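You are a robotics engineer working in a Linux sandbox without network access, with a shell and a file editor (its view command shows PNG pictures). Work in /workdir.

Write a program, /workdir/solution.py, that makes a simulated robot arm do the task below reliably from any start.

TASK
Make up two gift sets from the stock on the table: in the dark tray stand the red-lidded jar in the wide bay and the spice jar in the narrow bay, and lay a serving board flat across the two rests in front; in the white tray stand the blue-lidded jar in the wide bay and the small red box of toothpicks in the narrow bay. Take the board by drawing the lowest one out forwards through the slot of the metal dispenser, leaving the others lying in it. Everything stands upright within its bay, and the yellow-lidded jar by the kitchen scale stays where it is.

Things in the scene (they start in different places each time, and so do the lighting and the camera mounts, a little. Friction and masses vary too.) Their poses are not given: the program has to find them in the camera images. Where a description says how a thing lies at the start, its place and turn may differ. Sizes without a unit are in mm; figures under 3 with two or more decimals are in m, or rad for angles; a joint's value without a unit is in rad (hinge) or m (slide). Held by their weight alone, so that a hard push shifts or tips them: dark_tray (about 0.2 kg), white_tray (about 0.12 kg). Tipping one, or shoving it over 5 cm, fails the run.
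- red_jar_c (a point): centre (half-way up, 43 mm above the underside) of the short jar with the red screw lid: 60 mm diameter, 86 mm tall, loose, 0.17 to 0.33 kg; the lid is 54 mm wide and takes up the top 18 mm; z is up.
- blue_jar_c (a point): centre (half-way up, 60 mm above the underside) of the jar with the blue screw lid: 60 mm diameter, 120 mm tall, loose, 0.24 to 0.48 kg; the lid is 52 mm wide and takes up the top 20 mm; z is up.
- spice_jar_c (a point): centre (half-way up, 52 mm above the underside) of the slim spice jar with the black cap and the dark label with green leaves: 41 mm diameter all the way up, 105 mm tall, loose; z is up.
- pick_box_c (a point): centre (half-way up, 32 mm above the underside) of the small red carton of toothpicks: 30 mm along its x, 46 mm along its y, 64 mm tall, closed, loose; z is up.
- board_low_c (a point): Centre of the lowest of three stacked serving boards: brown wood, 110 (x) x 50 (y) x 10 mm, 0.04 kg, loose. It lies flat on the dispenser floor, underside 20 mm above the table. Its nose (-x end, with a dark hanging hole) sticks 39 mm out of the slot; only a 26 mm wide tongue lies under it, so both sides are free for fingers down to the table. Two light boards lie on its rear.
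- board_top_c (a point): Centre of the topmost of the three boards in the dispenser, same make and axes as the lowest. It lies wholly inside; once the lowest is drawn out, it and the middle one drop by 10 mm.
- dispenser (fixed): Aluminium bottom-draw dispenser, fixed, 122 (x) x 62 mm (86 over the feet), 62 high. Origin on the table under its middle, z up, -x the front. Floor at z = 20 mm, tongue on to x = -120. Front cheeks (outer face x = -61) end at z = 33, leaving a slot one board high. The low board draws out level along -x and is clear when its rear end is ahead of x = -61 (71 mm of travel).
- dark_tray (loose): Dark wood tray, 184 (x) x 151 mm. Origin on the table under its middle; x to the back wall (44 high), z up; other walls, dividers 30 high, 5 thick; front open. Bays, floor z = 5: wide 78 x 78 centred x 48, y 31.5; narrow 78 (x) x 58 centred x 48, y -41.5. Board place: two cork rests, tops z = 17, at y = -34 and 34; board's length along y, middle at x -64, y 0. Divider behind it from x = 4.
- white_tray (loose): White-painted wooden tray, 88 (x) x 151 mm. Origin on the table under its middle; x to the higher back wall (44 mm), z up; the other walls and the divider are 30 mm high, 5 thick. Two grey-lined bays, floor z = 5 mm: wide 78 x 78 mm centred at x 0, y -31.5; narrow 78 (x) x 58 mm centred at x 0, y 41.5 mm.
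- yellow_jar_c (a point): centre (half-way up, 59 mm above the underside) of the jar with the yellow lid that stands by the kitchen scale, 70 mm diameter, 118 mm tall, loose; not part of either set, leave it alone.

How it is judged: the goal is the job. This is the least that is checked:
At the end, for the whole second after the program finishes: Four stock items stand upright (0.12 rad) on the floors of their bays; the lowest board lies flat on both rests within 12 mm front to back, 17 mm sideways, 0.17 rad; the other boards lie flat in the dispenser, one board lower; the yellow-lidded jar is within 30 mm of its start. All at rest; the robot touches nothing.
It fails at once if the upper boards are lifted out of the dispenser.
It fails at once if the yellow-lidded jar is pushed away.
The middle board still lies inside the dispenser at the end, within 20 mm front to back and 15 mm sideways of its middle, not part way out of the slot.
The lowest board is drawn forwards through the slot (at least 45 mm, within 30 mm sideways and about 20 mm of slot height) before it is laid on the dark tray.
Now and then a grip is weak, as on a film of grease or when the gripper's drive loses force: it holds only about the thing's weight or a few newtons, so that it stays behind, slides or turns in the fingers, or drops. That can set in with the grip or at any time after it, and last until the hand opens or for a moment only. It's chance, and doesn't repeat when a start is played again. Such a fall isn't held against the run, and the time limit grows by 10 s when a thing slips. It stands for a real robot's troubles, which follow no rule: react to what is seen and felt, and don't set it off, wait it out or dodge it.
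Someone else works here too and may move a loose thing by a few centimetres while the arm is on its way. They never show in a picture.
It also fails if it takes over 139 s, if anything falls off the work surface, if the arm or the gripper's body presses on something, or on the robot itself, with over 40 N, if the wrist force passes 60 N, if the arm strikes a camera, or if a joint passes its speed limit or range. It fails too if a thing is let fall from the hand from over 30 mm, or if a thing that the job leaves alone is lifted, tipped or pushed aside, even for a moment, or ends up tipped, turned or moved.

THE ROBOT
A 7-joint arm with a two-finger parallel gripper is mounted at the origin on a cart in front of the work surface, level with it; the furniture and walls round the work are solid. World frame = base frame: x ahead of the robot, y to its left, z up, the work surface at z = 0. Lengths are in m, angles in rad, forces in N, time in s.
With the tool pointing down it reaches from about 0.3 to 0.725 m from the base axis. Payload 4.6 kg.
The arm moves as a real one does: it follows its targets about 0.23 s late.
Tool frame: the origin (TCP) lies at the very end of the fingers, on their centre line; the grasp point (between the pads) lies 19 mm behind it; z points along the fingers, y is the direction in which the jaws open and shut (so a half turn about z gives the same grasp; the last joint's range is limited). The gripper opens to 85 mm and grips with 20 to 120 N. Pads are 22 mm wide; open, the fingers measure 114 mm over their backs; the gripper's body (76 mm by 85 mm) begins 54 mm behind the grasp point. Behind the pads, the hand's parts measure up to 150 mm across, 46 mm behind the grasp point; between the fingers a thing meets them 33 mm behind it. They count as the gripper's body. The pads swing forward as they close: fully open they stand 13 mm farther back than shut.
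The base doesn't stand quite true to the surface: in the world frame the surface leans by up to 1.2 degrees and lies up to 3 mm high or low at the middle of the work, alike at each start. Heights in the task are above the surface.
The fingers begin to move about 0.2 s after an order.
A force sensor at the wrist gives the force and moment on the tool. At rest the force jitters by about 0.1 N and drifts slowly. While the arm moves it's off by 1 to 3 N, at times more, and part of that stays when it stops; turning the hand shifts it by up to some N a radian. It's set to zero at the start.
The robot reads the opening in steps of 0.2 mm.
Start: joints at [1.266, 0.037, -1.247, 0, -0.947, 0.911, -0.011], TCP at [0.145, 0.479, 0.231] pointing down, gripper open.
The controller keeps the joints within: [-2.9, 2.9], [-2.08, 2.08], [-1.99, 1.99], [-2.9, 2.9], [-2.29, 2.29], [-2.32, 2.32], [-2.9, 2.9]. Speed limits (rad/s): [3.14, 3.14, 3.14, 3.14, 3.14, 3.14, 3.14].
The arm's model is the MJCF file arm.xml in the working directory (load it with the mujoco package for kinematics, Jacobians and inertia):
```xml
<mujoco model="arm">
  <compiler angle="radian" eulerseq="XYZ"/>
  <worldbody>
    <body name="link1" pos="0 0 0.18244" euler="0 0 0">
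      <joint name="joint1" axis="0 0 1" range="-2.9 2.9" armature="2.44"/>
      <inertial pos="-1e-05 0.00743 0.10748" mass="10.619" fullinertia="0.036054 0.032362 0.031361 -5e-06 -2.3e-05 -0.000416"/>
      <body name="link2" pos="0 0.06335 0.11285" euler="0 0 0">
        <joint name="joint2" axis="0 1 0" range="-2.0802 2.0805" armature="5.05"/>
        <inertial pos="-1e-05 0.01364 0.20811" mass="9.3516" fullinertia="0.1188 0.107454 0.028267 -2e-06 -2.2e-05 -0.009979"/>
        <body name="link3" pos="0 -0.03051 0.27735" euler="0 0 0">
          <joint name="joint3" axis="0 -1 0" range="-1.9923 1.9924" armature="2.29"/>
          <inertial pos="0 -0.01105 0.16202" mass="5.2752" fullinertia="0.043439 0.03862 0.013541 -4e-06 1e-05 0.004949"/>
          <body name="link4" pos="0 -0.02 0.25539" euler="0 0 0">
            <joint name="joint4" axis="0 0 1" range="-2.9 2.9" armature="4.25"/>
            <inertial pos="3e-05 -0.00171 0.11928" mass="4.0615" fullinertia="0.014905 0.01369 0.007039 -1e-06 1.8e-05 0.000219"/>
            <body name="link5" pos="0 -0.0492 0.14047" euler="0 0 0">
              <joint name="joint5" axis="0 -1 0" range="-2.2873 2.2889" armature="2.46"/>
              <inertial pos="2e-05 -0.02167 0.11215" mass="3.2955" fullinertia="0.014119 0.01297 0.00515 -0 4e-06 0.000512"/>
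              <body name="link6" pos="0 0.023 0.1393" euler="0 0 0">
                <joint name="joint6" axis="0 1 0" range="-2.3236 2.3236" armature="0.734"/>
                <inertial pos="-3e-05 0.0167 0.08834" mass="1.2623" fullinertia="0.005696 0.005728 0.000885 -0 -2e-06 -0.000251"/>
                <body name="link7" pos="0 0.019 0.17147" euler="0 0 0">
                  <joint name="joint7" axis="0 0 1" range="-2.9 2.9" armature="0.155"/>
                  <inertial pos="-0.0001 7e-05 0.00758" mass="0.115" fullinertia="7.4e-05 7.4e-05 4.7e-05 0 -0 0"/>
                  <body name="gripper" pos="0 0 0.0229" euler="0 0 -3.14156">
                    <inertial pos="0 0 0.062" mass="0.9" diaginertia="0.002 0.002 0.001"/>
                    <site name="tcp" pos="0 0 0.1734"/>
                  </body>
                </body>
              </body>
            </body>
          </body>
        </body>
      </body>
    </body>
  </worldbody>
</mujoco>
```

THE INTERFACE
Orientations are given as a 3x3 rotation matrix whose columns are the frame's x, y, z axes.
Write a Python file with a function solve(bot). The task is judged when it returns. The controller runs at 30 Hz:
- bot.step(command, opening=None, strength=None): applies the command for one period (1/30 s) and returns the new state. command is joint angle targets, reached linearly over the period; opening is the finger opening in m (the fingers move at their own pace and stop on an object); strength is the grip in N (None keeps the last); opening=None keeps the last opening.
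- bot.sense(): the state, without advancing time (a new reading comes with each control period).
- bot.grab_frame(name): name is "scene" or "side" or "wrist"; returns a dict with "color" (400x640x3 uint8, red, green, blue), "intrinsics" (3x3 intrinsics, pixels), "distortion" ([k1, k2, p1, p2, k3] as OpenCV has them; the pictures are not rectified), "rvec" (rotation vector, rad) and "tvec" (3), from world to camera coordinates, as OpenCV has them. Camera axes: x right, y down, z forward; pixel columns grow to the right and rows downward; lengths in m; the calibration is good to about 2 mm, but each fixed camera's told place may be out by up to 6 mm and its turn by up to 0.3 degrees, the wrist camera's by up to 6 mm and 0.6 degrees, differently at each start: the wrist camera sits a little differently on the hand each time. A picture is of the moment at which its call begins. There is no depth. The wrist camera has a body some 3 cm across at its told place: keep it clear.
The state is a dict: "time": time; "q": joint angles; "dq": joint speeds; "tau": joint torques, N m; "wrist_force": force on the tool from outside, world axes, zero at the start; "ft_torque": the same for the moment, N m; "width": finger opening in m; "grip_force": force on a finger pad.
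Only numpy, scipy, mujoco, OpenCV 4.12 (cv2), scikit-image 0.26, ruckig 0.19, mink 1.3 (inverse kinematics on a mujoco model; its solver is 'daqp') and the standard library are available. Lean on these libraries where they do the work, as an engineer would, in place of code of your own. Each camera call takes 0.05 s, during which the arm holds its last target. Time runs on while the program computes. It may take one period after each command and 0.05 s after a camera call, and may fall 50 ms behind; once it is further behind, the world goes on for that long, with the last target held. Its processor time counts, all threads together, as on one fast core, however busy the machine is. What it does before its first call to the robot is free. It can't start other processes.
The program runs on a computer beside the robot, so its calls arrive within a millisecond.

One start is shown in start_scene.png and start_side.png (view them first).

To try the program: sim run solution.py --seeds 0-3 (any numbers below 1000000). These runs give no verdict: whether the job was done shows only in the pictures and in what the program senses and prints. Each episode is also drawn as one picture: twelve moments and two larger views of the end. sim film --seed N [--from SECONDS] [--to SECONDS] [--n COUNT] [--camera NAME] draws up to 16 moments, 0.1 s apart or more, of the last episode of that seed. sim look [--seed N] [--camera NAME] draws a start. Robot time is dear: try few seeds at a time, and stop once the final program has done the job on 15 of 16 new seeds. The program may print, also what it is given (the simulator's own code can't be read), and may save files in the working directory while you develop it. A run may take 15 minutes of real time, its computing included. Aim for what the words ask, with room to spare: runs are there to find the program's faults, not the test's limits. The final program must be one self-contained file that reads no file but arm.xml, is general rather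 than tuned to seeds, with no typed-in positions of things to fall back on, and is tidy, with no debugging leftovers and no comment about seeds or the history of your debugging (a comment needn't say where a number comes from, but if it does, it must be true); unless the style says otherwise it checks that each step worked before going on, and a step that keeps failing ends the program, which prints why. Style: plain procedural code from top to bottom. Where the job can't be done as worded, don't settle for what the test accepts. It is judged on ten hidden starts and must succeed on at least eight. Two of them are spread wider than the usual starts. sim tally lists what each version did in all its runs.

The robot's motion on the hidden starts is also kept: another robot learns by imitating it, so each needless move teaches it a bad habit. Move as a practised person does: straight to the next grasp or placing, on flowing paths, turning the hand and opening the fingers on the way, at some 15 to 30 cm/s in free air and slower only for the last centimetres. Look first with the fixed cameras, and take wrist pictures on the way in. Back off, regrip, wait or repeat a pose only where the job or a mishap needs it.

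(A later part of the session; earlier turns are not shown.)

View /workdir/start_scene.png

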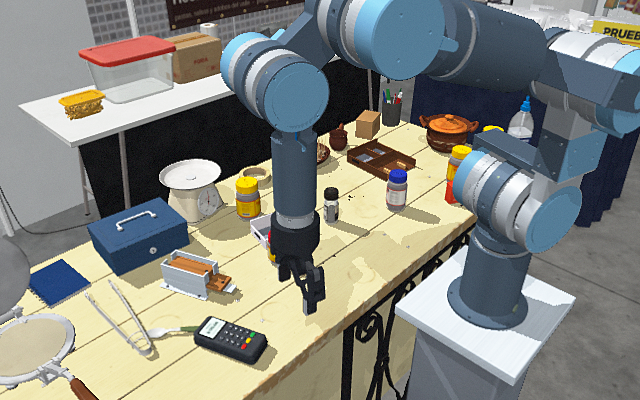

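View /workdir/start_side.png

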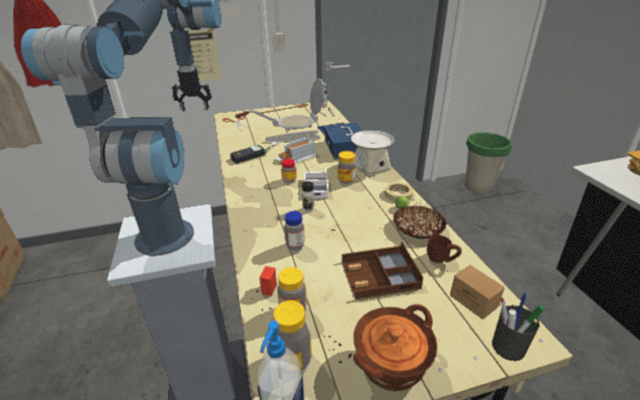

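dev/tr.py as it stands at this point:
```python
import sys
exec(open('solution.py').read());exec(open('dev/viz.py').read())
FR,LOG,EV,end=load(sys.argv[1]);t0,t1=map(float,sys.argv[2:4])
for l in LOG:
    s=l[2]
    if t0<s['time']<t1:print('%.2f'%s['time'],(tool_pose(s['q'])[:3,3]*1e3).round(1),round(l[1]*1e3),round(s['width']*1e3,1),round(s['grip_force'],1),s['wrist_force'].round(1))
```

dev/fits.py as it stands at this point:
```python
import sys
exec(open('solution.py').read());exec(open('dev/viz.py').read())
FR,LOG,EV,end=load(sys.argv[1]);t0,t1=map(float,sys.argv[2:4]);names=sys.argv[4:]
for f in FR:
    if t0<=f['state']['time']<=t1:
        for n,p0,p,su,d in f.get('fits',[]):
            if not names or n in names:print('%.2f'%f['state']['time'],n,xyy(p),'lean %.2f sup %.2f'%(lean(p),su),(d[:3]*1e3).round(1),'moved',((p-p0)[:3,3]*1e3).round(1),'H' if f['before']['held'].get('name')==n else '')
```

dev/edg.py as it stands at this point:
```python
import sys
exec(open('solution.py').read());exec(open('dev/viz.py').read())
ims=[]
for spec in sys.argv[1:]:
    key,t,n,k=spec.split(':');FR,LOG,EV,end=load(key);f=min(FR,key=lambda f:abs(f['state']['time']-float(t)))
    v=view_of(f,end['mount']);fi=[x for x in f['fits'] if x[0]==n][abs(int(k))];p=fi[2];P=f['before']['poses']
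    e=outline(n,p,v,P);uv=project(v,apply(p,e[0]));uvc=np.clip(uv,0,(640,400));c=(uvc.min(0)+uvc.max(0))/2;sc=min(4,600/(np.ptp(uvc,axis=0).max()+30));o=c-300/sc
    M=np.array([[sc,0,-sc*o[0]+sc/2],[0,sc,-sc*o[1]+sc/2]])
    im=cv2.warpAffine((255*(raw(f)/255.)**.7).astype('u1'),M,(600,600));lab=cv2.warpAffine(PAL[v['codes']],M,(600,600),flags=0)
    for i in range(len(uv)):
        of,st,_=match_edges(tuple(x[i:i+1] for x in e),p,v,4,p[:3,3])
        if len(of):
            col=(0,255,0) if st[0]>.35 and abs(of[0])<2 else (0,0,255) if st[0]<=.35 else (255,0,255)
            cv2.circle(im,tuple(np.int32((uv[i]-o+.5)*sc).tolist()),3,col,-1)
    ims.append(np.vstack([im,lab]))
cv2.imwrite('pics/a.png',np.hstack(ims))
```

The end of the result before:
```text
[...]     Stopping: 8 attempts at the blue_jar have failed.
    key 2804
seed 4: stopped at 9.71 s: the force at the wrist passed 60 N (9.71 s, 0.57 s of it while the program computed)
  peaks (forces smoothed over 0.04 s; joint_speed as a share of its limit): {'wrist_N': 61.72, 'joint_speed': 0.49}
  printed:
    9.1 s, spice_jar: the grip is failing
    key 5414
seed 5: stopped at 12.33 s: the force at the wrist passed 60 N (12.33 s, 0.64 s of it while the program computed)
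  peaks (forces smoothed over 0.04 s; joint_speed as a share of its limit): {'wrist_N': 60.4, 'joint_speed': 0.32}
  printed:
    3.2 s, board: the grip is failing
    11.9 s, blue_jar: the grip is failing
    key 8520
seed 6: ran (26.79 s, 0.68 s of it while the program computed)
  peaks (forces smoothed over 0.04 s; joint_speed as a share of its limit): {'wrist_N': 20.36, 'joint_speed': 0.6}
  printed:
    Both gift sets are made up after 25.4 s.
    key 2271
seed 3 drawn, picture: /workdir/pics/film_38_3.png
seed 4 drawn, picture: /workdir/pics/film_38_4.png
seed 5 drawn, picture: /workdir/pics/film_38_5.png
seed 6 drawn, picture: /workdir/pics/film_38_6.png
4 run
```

```bash
cd /workdir && python dev/tr.py 5414 8.2 10; python dev/fits.py 5414 8 10 spice_jar; echo; python dev/tr.py 8520 11 12.5;  python dev/fits.py 8520 11 13 blue_jar; echo;  python dev/tr.py 2804 11.3 13.5; python dev/fits.py 2804 11 14 blue_jar | head -40
```

View /workdir/pics/film_38_3.png

```text
8.21 [ 526.4 -186.8  117.7] 70 70.0 0.0 [ 1.  -0.9  0.3]
8.24 [ 525.4 -187.1  111.3] 70 70.0 0.0 [ 0.6 -0.4  0.5]
8.28 [ 524.5 -186.9  104.9] 70 70.0 0.0 [ 0.4  0.5 -0. ]
8.31 [ 523.6 -186.6   98.8] 70 70.0 0.0 [0.9 0.5 0.1]
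8.34 [ 522.9 -186.2   93.2] 70 70.0 0.0 [-0.2  0.6 -0.5]
8.38 [ 522.4 -186.    88.3] 70 70.0 0.0 [-0.4  0.5 -0.9]
8.41 [ 522.1 -185.9   84.3] 31 70.0 0.0 [-0.8  0.1 -0.8]
8.44 [ 522.  -185.8   81.2] 31 70.0 0.0 [-0.3  0.6 -0.7]
8.47 [ 521.9 -185.7   78.9] 31 70.0 0.0 [ 0.   0.3 -0.6]
8.51 [ 521.9 -185.7   77.5] 31 70.0 0.0 [-0.1  0.4 -0.8]
8.54 [ 521.9 -185.7   76.6] 31 70.0 0.0 [ 0.   0.2 -0.3]
8.57 [ 521.9 -185.7   76. ] 31 70.0 0.0 [ 0.2  0.  -0.4]
8.61 [ 522.  -185.7   75.7] 31 66.5 0.0 [ 0.5 -0.1 -0.4]
8.64 [ 522.  -185.8   75.5] 31 61.9 0.0 [ 0.7 -0.4 -0.2]
8.68 [ 522.  -185.8   75.4] 31 56.9 0.0 [ 0.3 -0.2  0. ]
8.71 [ 522.  -185.8   75.3] 31 52.0 0.0 [ 0.4 -0.1  0.1]
8.74 [ 522.  -185.8   75.2] 31 47.0 0.0 [ 0.5 -0.2 -0.3]
8.78 [ 522.  -185.8   75.1] 31 41.9 0.0 [ 0.6 -0.1  0.1]
8.81 [ 522.1 -185.8   75.1] 31 39.9 26.2 [-1.6  0.2 15.8]
8.84 [ 522.1 -185.8   75.1] 31 39.9 26.1 [-2.3  0.4 15.3]
8.88 [ 522.1 -185.8   75.2] 31 39.9 26.1 [-2.2  0.3 14.5]
8.91 [ 522.1 -185.8   75.2] 31 39.9 26.1 [-2.2  0.6 14.8]
8.94 [ 522.1 -185.8   75.2] 31 39.9 25.6 [-1.5  0.4  8.9]
8.97 [ 522.2 -185.8   75.3] 31 39.9 26.4 [ 0.6 -0.4 -1.6]
9.01 [ 522.2 -185.8   76. ] 31 39.9 26.4 [ 0.4 -0.4 -2.2]
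9.04 [ 522.  -185.7   77.7] 31 39.9 26.4 [-0.2 -0.2 -1.7]
9.07 [ 521.7 -185.6   80.5] 31 39.9 26.4 [ 0.2 -0.2 -1.7]
9.11 [ 521.7 -185.5   84.3] 31 39.9 26.4 [ 0.3 -0.3 -1.2]
9.24 [ 524.1 -183.9  107.1] 31 39.9 26.4 [ 1.1 -0.5 -0.1]
9.28 [ 525.  -183.5  111.3] 31 39.9 26.4 [ 0.5 -0.6  2.2]
9.31 [ 526.1 -182.9  112.8] 31 39.9 26.4 [ 0.9 -0.4  1.8]
9.34 [ 526.7 -181.9  111.6] 31 39.9 26.4 [ 0.3 -0.1  1.1]
9.38 [ 527.5 -180.6  108.9] 31 39.9 26.4 [0.5 0.5 0.7]
9.41 [ 528.3 -179.2  105. ] 31 39.9 26.4 [ 0.9  1.3 -0. ]
9.49 [ 528.7 -176.9   93. ] 31 39.9 26.4 [ 0.7  0.5 -1.3]
9.53 [ 528.3 -176.6   88.4] 31 39.9 26.4 [ 1.2  1.2 -1.3]
9.56 [ 527.8 -177.3   84.4] 31 39.9 26.4 [ 0.7  0.4 -0.8]
9.59 [ 527.2 -178.8   80.7] 31 39.9 26.4 [-0.3  0.4 -0.6]
9.62 [ 526.6 -180.5   77.4] 31 39.9 26.4 [ 0.4  0.5 -0.8]
9.66 [ 527.  -182.4   75.4] 31 39.9 35.0 [-2.8  5.7 69.8]
9.69 [ 528.  -184.2   75.2] 31 39.9 38.8 [-4.1  5.  71.5]
8.06 spice_jar [ 521.9 -185.5    0.     4. ] lean 0.00 sup 0.80 [0.3 0.4 0. ] moved [0.7 0.3 0. ] 
9.11 spice_jar [ 521.7 -185.2    9.2    4. ] lean 0.00 sup 0.41 [0.2 0.2 0.2] moved [ 0. -0.  0.] H
9.11 spice_jar [ 522.7 -184.4   17.2    4. ] lean 0.04 sup 0.60 [0.8 0.3 1.2] moved [1.  0.7 8. ] H
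9.11 spice_jar [ 522.8 -184.4   16.5    4. ] lean 0.04 sup 0.54 [1.  0.3 1.3] moved [ 0.9  1.1 16.5] H
9.11 spice_jar [ 522.7 -184.4   16.6    4. ] lean 0.04 sup 0.54 [1.  0.3 1.3] moved [ 1.1  0.8 15.4] H
9.11 spice_jar [ 521.9 -186.8    5.8    4. ] lean 0.04 sup 0.51 [1.5 0.4 4.2] moved [ 0.2 -1.6 12.7] H
9.11 spice_jar [ 508.4 -238.1   39.4    0.1] lean 0.66 sup 1.00 [2.2 0.6 2.8] moved [-0.5 -5.4 15.2] H
9.41 spice_jar [ 515.3 -231.5   59.5    0.2] lean 0.65 sup 0.78 [0.2 0.2 0.2] moved [ 0. -0.  0.] H

11.04 [ 403.5 -174.7  121.3] 85 85.0 0.0 [ 1.8 -3.   0.9]
11.07 [ 403.5 -174.9  115.4] 85 85.0 0.0 [ 2.5 -2.4 -0.1]
11.11 [ 403.5 -175.   110.1] 85 85.0 0.0 [ 2.1 -2.7 -0.5]
11.14 [ 403.4 -175.1  105.5] 85 85.0 0.0 [ 2.6 -2.5 -0.6]
11.18 [ 403.3 -175.1  101.6] 42 85.0 0.0 [ 1.9 -2.9 -1. ]
11.21 [ 403.2 -175.1   98.6] 42 85.0 0.0 [ 2.1 -3.5 -0.9]
11.24 [ 403.1 -175.1   96.5] 42 85.0 0.0 [ 2.3 -3.  -0.8]
11.28 [ 403.1 -175.1   95. ] 42 85.0 0.0 [ 2.1 -2.9 -0.6]
11.31 [ 403.  -175.1   94.1] 42 85.0 0.0 [ 1.8 -2.8 -0.4]
11.34 [ 403.  -175.2   93.6] 42 85.0 0.0 [ 1.9 -3.3 -0.3]
11.38 [ 403.1 -175.2   93.2] 42 81.5 0.0 [ 1.9 -2.9 -0.5]
11.41 [ 403.1 -175.2   93. ] 42 77.2 0.0 [ 2.  -2.8  0.1]
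11.44 [ 403.1 -175.3   92.8] 42 72.8 0.0 [ 2.  -3.  -0.1]
11.47 [ 403.1 -175.3   92.6] 42 68.1 0.0 [ 1.5 -2.9  0. ]
11.51 [ 403.1 -175.3   92.5] 42 63.4 0.0 [ 1.7 -3.  -0.2]
11.54 [ 403.1 -175.3   92.4] 42 58.6 0.0 [ 1.7 -3.2 -0. ]
11.57 [ 403.1 -175.3   92.3] 42 53.6 0.0 [ 2.  -3.1 -0.1]
11.61 [ 403.3 -175.4   92.4] 42 51.1 24.1 [ 1.6 -1.2 18.5]
11.64 [ 403.4 -175.4   92.4] 42 51.1 24.4 [ 0.1 -1.6 17. ]
11.68 [ 403.4 -175.4   92.4] 42 51.1 24.4 [ 0.  -1.6 17. ]
11.71 [ 403.4 -175.4   92.4] 42 51.1 24.4 [-0.1 -1.4 16.8]
11.74 [ 403.4 -175.4   92.5] 42 51.1 25.0 [-0.5 -1.7 11.2]
11.78 [ 403.5 -175.5   92.7] 42 51.0 26.8 [ 1.8 -3.4 -3.6]
11.81 [ 403.4 -175.4   93.6] 42 50.8 27.0 [ 0.4 -3.4  0.9]
11.84 [ 403.1 -175.3   95.3] 42 50.7 27.3 [ 1.9 -3.4 -2. ]
11.88 [ 402.9 -175.3   98. ] 42 50.3 27.0 [ 2.  -4.2 -1.6]
11.91 [ 402.8 -175.3  101.8] 42 49.7 26.7 [ 0.8 -4.6 -0.1]
12.04 [ 404.9 -174.1  124.1] 42 42.2 0.0 [ 1.7 -2.9  0.6]
12.07 [ 405.7 -173.4  128.1] 85 42.1 0.0 [ 1.3 -3.2  2.3]
12.11 [ 406.9 -171.9  129.2] 85 42.1 0.0 [ 3.7 -4.1  2.3]
12.14 [ 407.7 -170.   128.3] 85 42.1 0.0 [ 1.4 -2.8  2.1]
12.18 [ 408.7 -168.3  125.9] 85 42.1 0.0 [ 2.2 -3.4  1.3]
12.21 [ 409.7 -166.8  122.8] 85 42.1 0.0 [ 2.5 -3.1  1.2]
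12.24 [ 410.4 -165.6  119.4] 85 42.1 0.0 [ 2.1 -3.1  0.8]
12.28 [ 411.1 -164.7  116.6] 85 45.5 42.3 [-3.3  1.1 81.8]
12.31 [ 412.6 -164.5  115.8] 85 50.3 34.1 [-0.2  0.4 68.7]
11.91 blue_jar [ 402.8 -175.     9.4   -5.3] lean 0.00 sup 0.36 [0.2 0.2 0.2] moved [ 0.1 -0.1 -0. ] H
11.91 blue_jar [ 401.9 -177.6    2.5   -5.3] lean 0.01 sup 0.76 [0.7 0.3 1.1] moved [-0.9 -2.7 -6.9] H
11.91 blue_jar [ 402.  -177.8    2.    -5.3] lean 0.00 sup 0.79 [0.8 0.3 1.1] moved [-1.  -2.8  2. ] H
11.91 blue_jar [ 401.8 -177.2    3.7   -5.3] lean 0.02 sup 0.76 [0.8 0.3 1.1] moved [-0.9 -2.3  2.3] H
11.91 blue_jar [ 401.9 -177.7    2.3   -5.3] lean 0.00 sup 0.79 [0.9 0.3 1.1] moved [-0.8 -2.8  8.9] H
11.91 blue_jar [ 402.2 -124.7   19.    -4.6] lean 0.52 sup 0.91 [1.1 0.4 1.5] moved [-0.6 -8.6 -8.9] H

11.32 [569.6 -94.7 198.4] 42 49.7 36.4 [-0.8  0.1 -5.2]
11.36 [578.2 -93.2 198.5] 42 49.7 36.4 [-0.4  0.2 -3.9]
11.39 [586.7 -91.6 198.5] 42 49.7 36.4 [-0.3 -0.4 -4.8]
11.43 [595.2 -89.9 198.4] 42 49.7 36.4 [ 0.2 -0.  -4.6]
11.46 [603.3 -88.3 198. ] 42 49.7 36.4 [-0.6 -0.5 -4.3]
11.49 [610.9 -86.6 197.3] 42 49.7 36.5 [-0.1 -0.3 -3.9]
11.53 [617.7 -84.9 196. ] 42 49.7 36.5 [ 0.3  0.2 -3.5]
11.56 [623.8 -83.2 193.9] 42 49.7 36.5 [ 0.3  0.3 -3.4]
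11.64 [636.1 -78.8 184.7] 42 49.7 36.4 [ 1.3 -0.5 -4.4]
11.68 [639.5 -77.2 180.1] 42 49.7 36.5 [ 0.5 -0.3 -3.5]
11.71 [641.9 -75.7 174.8] 42 49.7 36.4 [-0.4  1.  -3.7]
11.74 [644.2 -74.5 169. ] 42 49.7 36.5 [ 1.1  1.2 -4.6]
11.78 [645.7 -73.5 162.8] 42 49.7 36.4 [ 0.3 -0.2 -4.5]
11.81 [646.5 -72.7 156.2] 42 49.7 36.4 [-0.7  0.6 -5.5]
11.84 [646.8 -72.1 149.5] 42 49.7 36.4 [ 0.1  1.  -5.5]
11.88 [646.9 -71.7 142.9] 42 49.7 36.4 [ 0.4  0.4 -4.7]
11.91 [646.9 -71.5 136.4] 42 49.7 36.4 [ 0.7 -0.2 -4.9]
11.99 [647.  -71.3 121.3] 42 49.7 36.4 [ 0.1  0.5 -6.2]
12.03 [646.8 -71.2 116.3] 42 49.7 36.4 [-0.2 -0.4 -6.3]
12.06 [646.7 -71.2 112.3] 42 49.7 36.4 [-0.4 -0.2 -6.2]
12.09 [646.6 -71.1 109.4] 42 49.7 36.4 [-0.1 -0.1 -6.2]
12.12 [646.5 -71.  107.7] 42 49.7 36.4 [-0.3  0.1 -5.9]
12.16 [646.6 -70.9 106.9] 42 49.7 36.4 [-0.3 -0.  -6.2]
12.19 [646.6 -70.9 107. ] 42 49.7 36.4 [-0.1  0.  -5.1]
12.22 [646.8 -70.8 107.6] 42 49.7 36.4 [-0.5  0.  -6. ]
12.26 [646.8 -70.8 109.4] 42 49.7 36.4 [-0.1  0.  -5.6]
12.29 [646.7 -70.7 112.4] 42 49.7 36.4 [-0.7  0.2 -5.8]
12.38 [647.3 -70.7 125.2] 42 49.7 36.4 [-0.8  0.5 -4.6]
12.41 [647.6 -70.7 131.2] 42 49.7 36.4 [ 0.2 -0.2 -5.2]
12.44 [647.8 -70.7 137.5] 42 49.7 36.4 [ 0.2 -0.1 -5.8]
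12.47 [647.8 -70.7 144.3] 42 49.7 36.4 [-0.7 -0.6 -5.1]
12.51 [647.6 -70.7 151.4] 42 49.7 36.4 [-0.5 -0.  -4.6]
12.54 [647.5 -70.4 158.4] 42 49.7 36.4 [-0.1 -0.1 -4.4]
12.57 [647.5 -70.1 165.3] 42 49.7 36.5 [-0.1  0.4 -4.4]
12.61 [647.6 -69.8 171.9] 42 49.7 36.5 [-0.3  0.1 -4.7]
12.64 [647.8 -69.6 177.9] 42 49.7 36.5 [ 0.3 -0.6 -3.3]
12.72 [647.8 -69.1 189.4] 42 49.7 36.5 [ 0.2  0.6 -3.4]
12.76 [647.7 -68.7 192.3] 42 49.7 36.5 [-0.3  0.5 -3.3]
12.79 [647.6 -68.5 194.3] 42 49.7 36.5 [-0.2  0.7 -2.8]
12.82 [647.4 -68.5 195.2] 42 49.7 36.5 [-0.3  0.1 -3.8]
12.86 [647.2 -68.4 195.4] 42 49.7 36.5 [-0.5  0.  -4.4]
12.89 [646.8 -68.1 195.1] 42 49.7 36.5 [ 0.2 -0.1 -4.9]
12.93 [646.5 -67.7 194.7] 42 49.7 36.4 [ 0.3  0.3 -5.2]
12.96 [646.3 -67.2 194.3] 42 49.7 36.4 [ 0.3  0.1 -4.5]
12.99 [646.1 -66.7 193.9] 42 49.7 36.4 [-0.2  0.4 -4.5]
13.07 [645.9 -65.7 193. ] 42 49.7 36.4 [-0.6 -1.2 -4.5]
13.11 [646.  -65.2 192.8] 42 49.7 36.4 [-0.4 -0.2 -4.6]
13.14 [646.  -64.8 192.7] 42 49.7 36.5 [-0.1  0.4 -4.4]
13.18 [646.  -64.7 192.7] 42 49.7 36.5 [ 0.1  0.  -4.4]
13.21 [645.9 -64.6 192.6] 42 49.7 36.5 [-0.8  0.2 -4.3]
13.24 [646.  -64.5 192.5] 42 49.7 36.5 [-0.8 -0.6 -4.4]
13.28 [646.1 -64.4 192.4] 42 49.7 36.5 [-0.8 -1.2 -4.1]
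13.31 [646.2 -64.3 192.1] 42 49.7 36.5 [-0.8 -0.2 -3.5]
13.34 [646.3 -64.2 191.2] 42 49.7 36.5 [-0.7 -0.5 -2.6]
13.43 [646.9 -64.6 186.4] 42 49.7 36.5 [-0.6 -0.8 -2.9]
13.46 [646.7 -64.6 183.4] 42 49.7 36.5 [ 0.1 -0.6 -2.8]
13.49 [646.7 -64.6 179.5] 42 49.7 36.5 [ 0.3  0.4 -2.8]
11.21 blue_jar [ 537.9 -100.2   99.3   -1.4] lean 0.00 sup 0.94 [0.2 0.2 0.2] moved [-0.  0. -0.] H
11.56 blue_jar [624.  -83.5  95.6  -1.4] lean 0.00 sup 0.83 [0.2 0.2 0.2] moved [-0.  0. -0.] H
11.91 blue_jar [646.9 -71.7  38.1  -1.4] lean 0.00 sup 0.63 [0.2 0.2 0.2] moved [-0. -0.  0.] H
11.91 blue_jar [646.8 -72.9  38.1  -1.4] lean 0.01 sup 0.58 [0.6 0.4 0.9] moved [-0.1 -1.2 -0. ] H
11.91 blue_jar [623.9 -85.2  95.9  -1.4] lean 0.03 sup 0.05 [2.  0.9 4.2] moved [-0.1 -1.6  0.3] H
11.91 blue_jar [646.8 -72.9  38.   -1.4] lean 0.01 sup 0.59 [0.6 0.4 0.9] moved [-0.2 -1.2  7.9] H
11.91 blue_jar [646.6 -73.6  34.6  -1.4] lean 0.01 sup 0.46 [1.5 0.5 4.4] moved [-0.3 -1.9 12.5] H
11.91 blue_jar [ 647.2 -130.1   54.2   -1.2] lean 0.56 sup 0.86 [0.9 0.4 1.2] moved [ 0.3  3.8 -3.2] H
12.29 blue_jar [ 646.9 -129.3   30.2   -1.2] lean 0.56 sup 1.00 [0.2 0.2 0.2] moved [ 0.   0.1 -0. ] H
12.64 blue_jar [ 648.2 -127.2   95.1   -1.2] lean 0.55 sup 1.00 [0.2 0.2 0.2] moved [ 0.   0.1 -0. ] H
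12.99 blue_jar [ 646.1 -108.7  102.1   -1.2] lean 0.37 sup 1.00 [0.2 0.2 0.2] moved [ 0.   0.1 -0. ] H
13.34 blue_jar [646.3 -79.5  91.5  -1.3] lean 0.09 sup 0.90 [0.2 0.2 0.2] moved [-0.   0.1 -0. ] H
13.69 blue_jar [646.5 -71.2  41.9  -1.3] lean 0.00 sup 0.71 [0.2 0.2 0.2] moved [-0.   0.1  0. ] H
13.69 blue_jar [646.3 -72.4  41.6  -1.3] lean 0.01 sup 0.73 [0.6 0.5 1.3] moved [-0.2 -1.  -0.3] H
13.69 blue_jar [646.8 -72.6  83.3  -1.3] lean 0.07 sup 0.27 [1.8 0.6 2.3] moved [ 0.4  6.9 -8.2] H
13.69 blue_jar [646.4 -70.6  40.8  -1.3] lean 0.00 sup 0.70 [0.7 0.5 1.2] moved [-0.1  0.8  6.9] H
13.69 blue_jar [646.4 -70.1  40.2  -1.3] lean 0.00 sup 0.75 [0.7 0.5 1.2] moved [-0.1  1.2 14.3] H
13.69 blue_jar [ 646.1 -138.6   66.    -1. ] lean 0.67 sup 0.71 [2.6 0.6 2.9] moved [-0.5 -4.6  4.7] H
13.69 blue_jar [646.2 -84.6  45.1  -1.3] lean 0.12 sup 0.62 [0.6 0.4 1.1] moved [-0.3 14.1 -0.2] H
13.69 blue_jar [646.7 -50.2  44.9  -1.3] lean 0.18 sup 0.54 [0.7 0.4 1.1] moved [ 0.2 -6.2 -0.3] H
```

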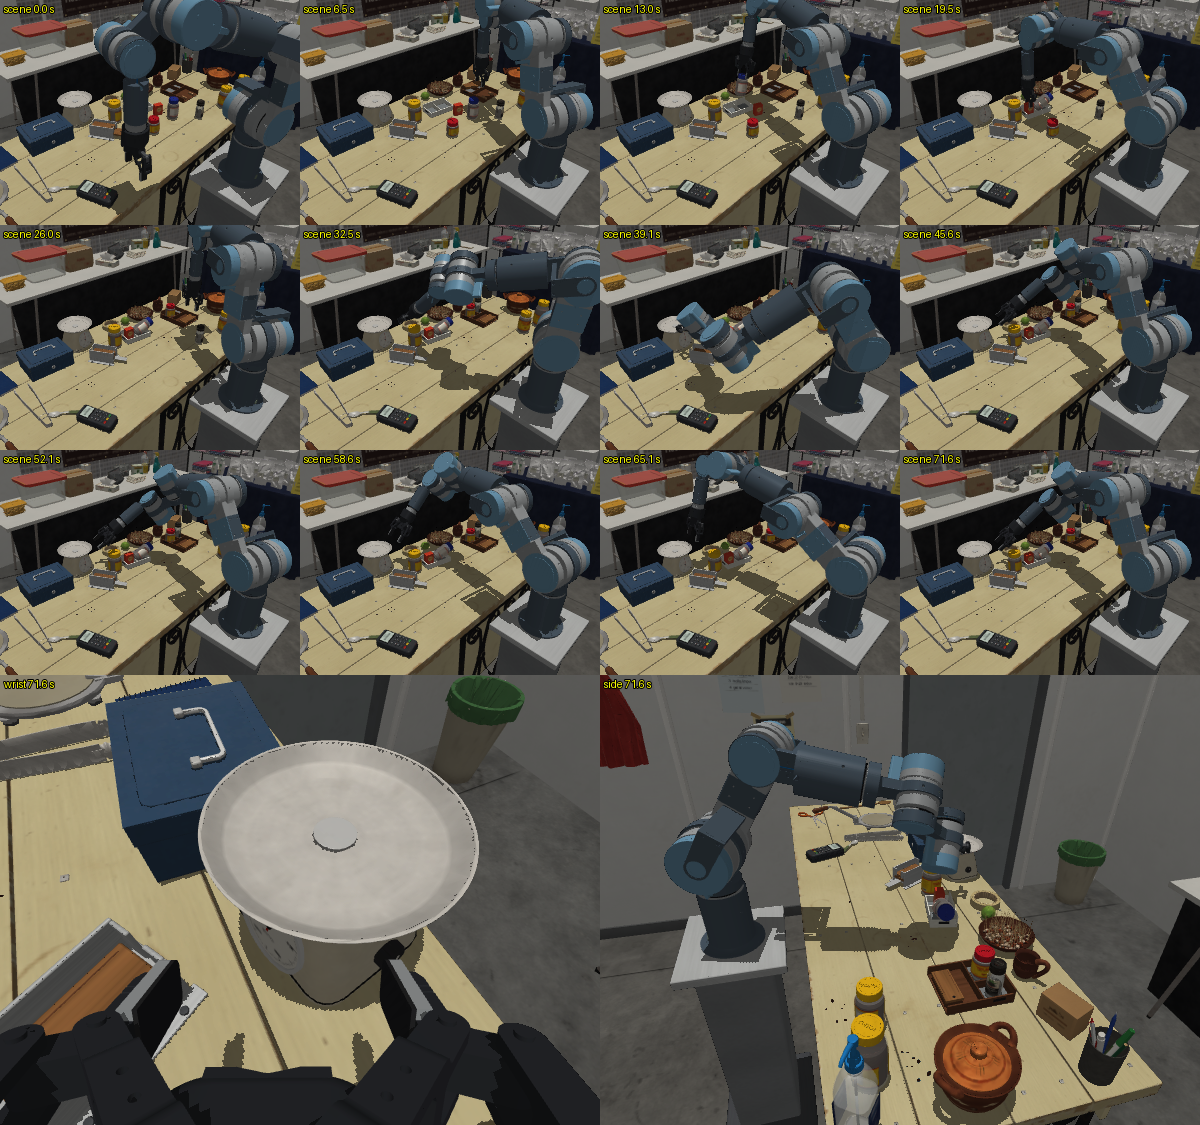

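```bash
cd /workdir && python dev/edg.py 5414:8.06:spice_jar:0 5414:9.11:spice_jar:0 2804:11.91:blue_jar:0; python dev/tr.py 2804 9 10.6 | awk 'NR%2'
```

View /workdir/pics/a.png

```text
9.01 [ 508.8 -225.9  163.4] 85 85.0 0.0 [ 0.7 -0.6 -0.6]
9.07 [ 504.2 -207.8  163.4] 85 85.0 0.0 [ 0.3  0.9 -0.4]
9.14 [ 499.6 -189.7  163.4] 85 85.0 0.0 [ 0.4 -0.4 -0.6]
9.26 [ 491.4 -159.5  163. ] 85 85.0 0.0 [-0.9  0.8  0.1]
9.32 [ 487.3 -145.9  161.4] 85 85.0 0.0 [-1.  -0.5  0.1]
9.39 [ 483.3 -135.1  157.8] 85 85.0 0.0 [-0.8  0.   0.2]
9.46 [ 479.3 -127.2  151.4] 85 85.0 0.0 [-0.6  0.3  0.7]
9.57 [ 473.  -120.   132.7] 85 85.0 0.0 [-0.4 -0.1  0.3]
9.64 [ 470.4 -118.6  120.9] 85 85.0 0.0 [-1.   1.  -0.5]
9.71 [ 469.7 -118.3  110.4] 85 85.0 0.0 [-0.8 -0.3 -0.5]
9.78 [ 469.6 -118.2  102. ] 42 85.0 0.0 [-0.4  0.3 -0.7]
9.84 [ 469.4 -118.3   96.8] 42 85.0 0.0 [-0.3 -0.2 -0.9]
9.91 [ 469.2 -118.4   94.3] 42 85.0 0.0 [-0.3 -0.1 -0.1]
9.97 [ 469.2 -118.5   93.3] 42 81.5 0.0 [-0.4  0.1 -0.6]
10.04 [ 469.2 -118.6   92.9] 42 72.8 0.0 [-0.3  0.3 -0.2]
10.11 [ 469.2 -118.7   92.5] 42 63.4 0.0 [-0.3  0.3 -0.5]
10.18 [ 469.2 -118.8   92.3] 42 53.6 0.0 [-0.3  0.1 -0.1]
10.24 [ 469.3 -118.9   92.5] 42 50.8 24.1 [-3.3  0.5 20. ]
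10.31 [ 469.3 -118.9   92.5] 42 50.8 24.1 [-3.7  0.5 19.6]
10.38 [ 469.5 -118.9   92.8] 42 50.5 26.9 [-0.  -0.3 -5.4]
10.44 [ 469.  -118.8   95. ] 42 50.5 27.0 [-1.3 -0.4 -6.7]
10.51 [ 468.5 -118.7  101.5] 42 50.5 27.0 [-1.   0.4 -5.7]
```

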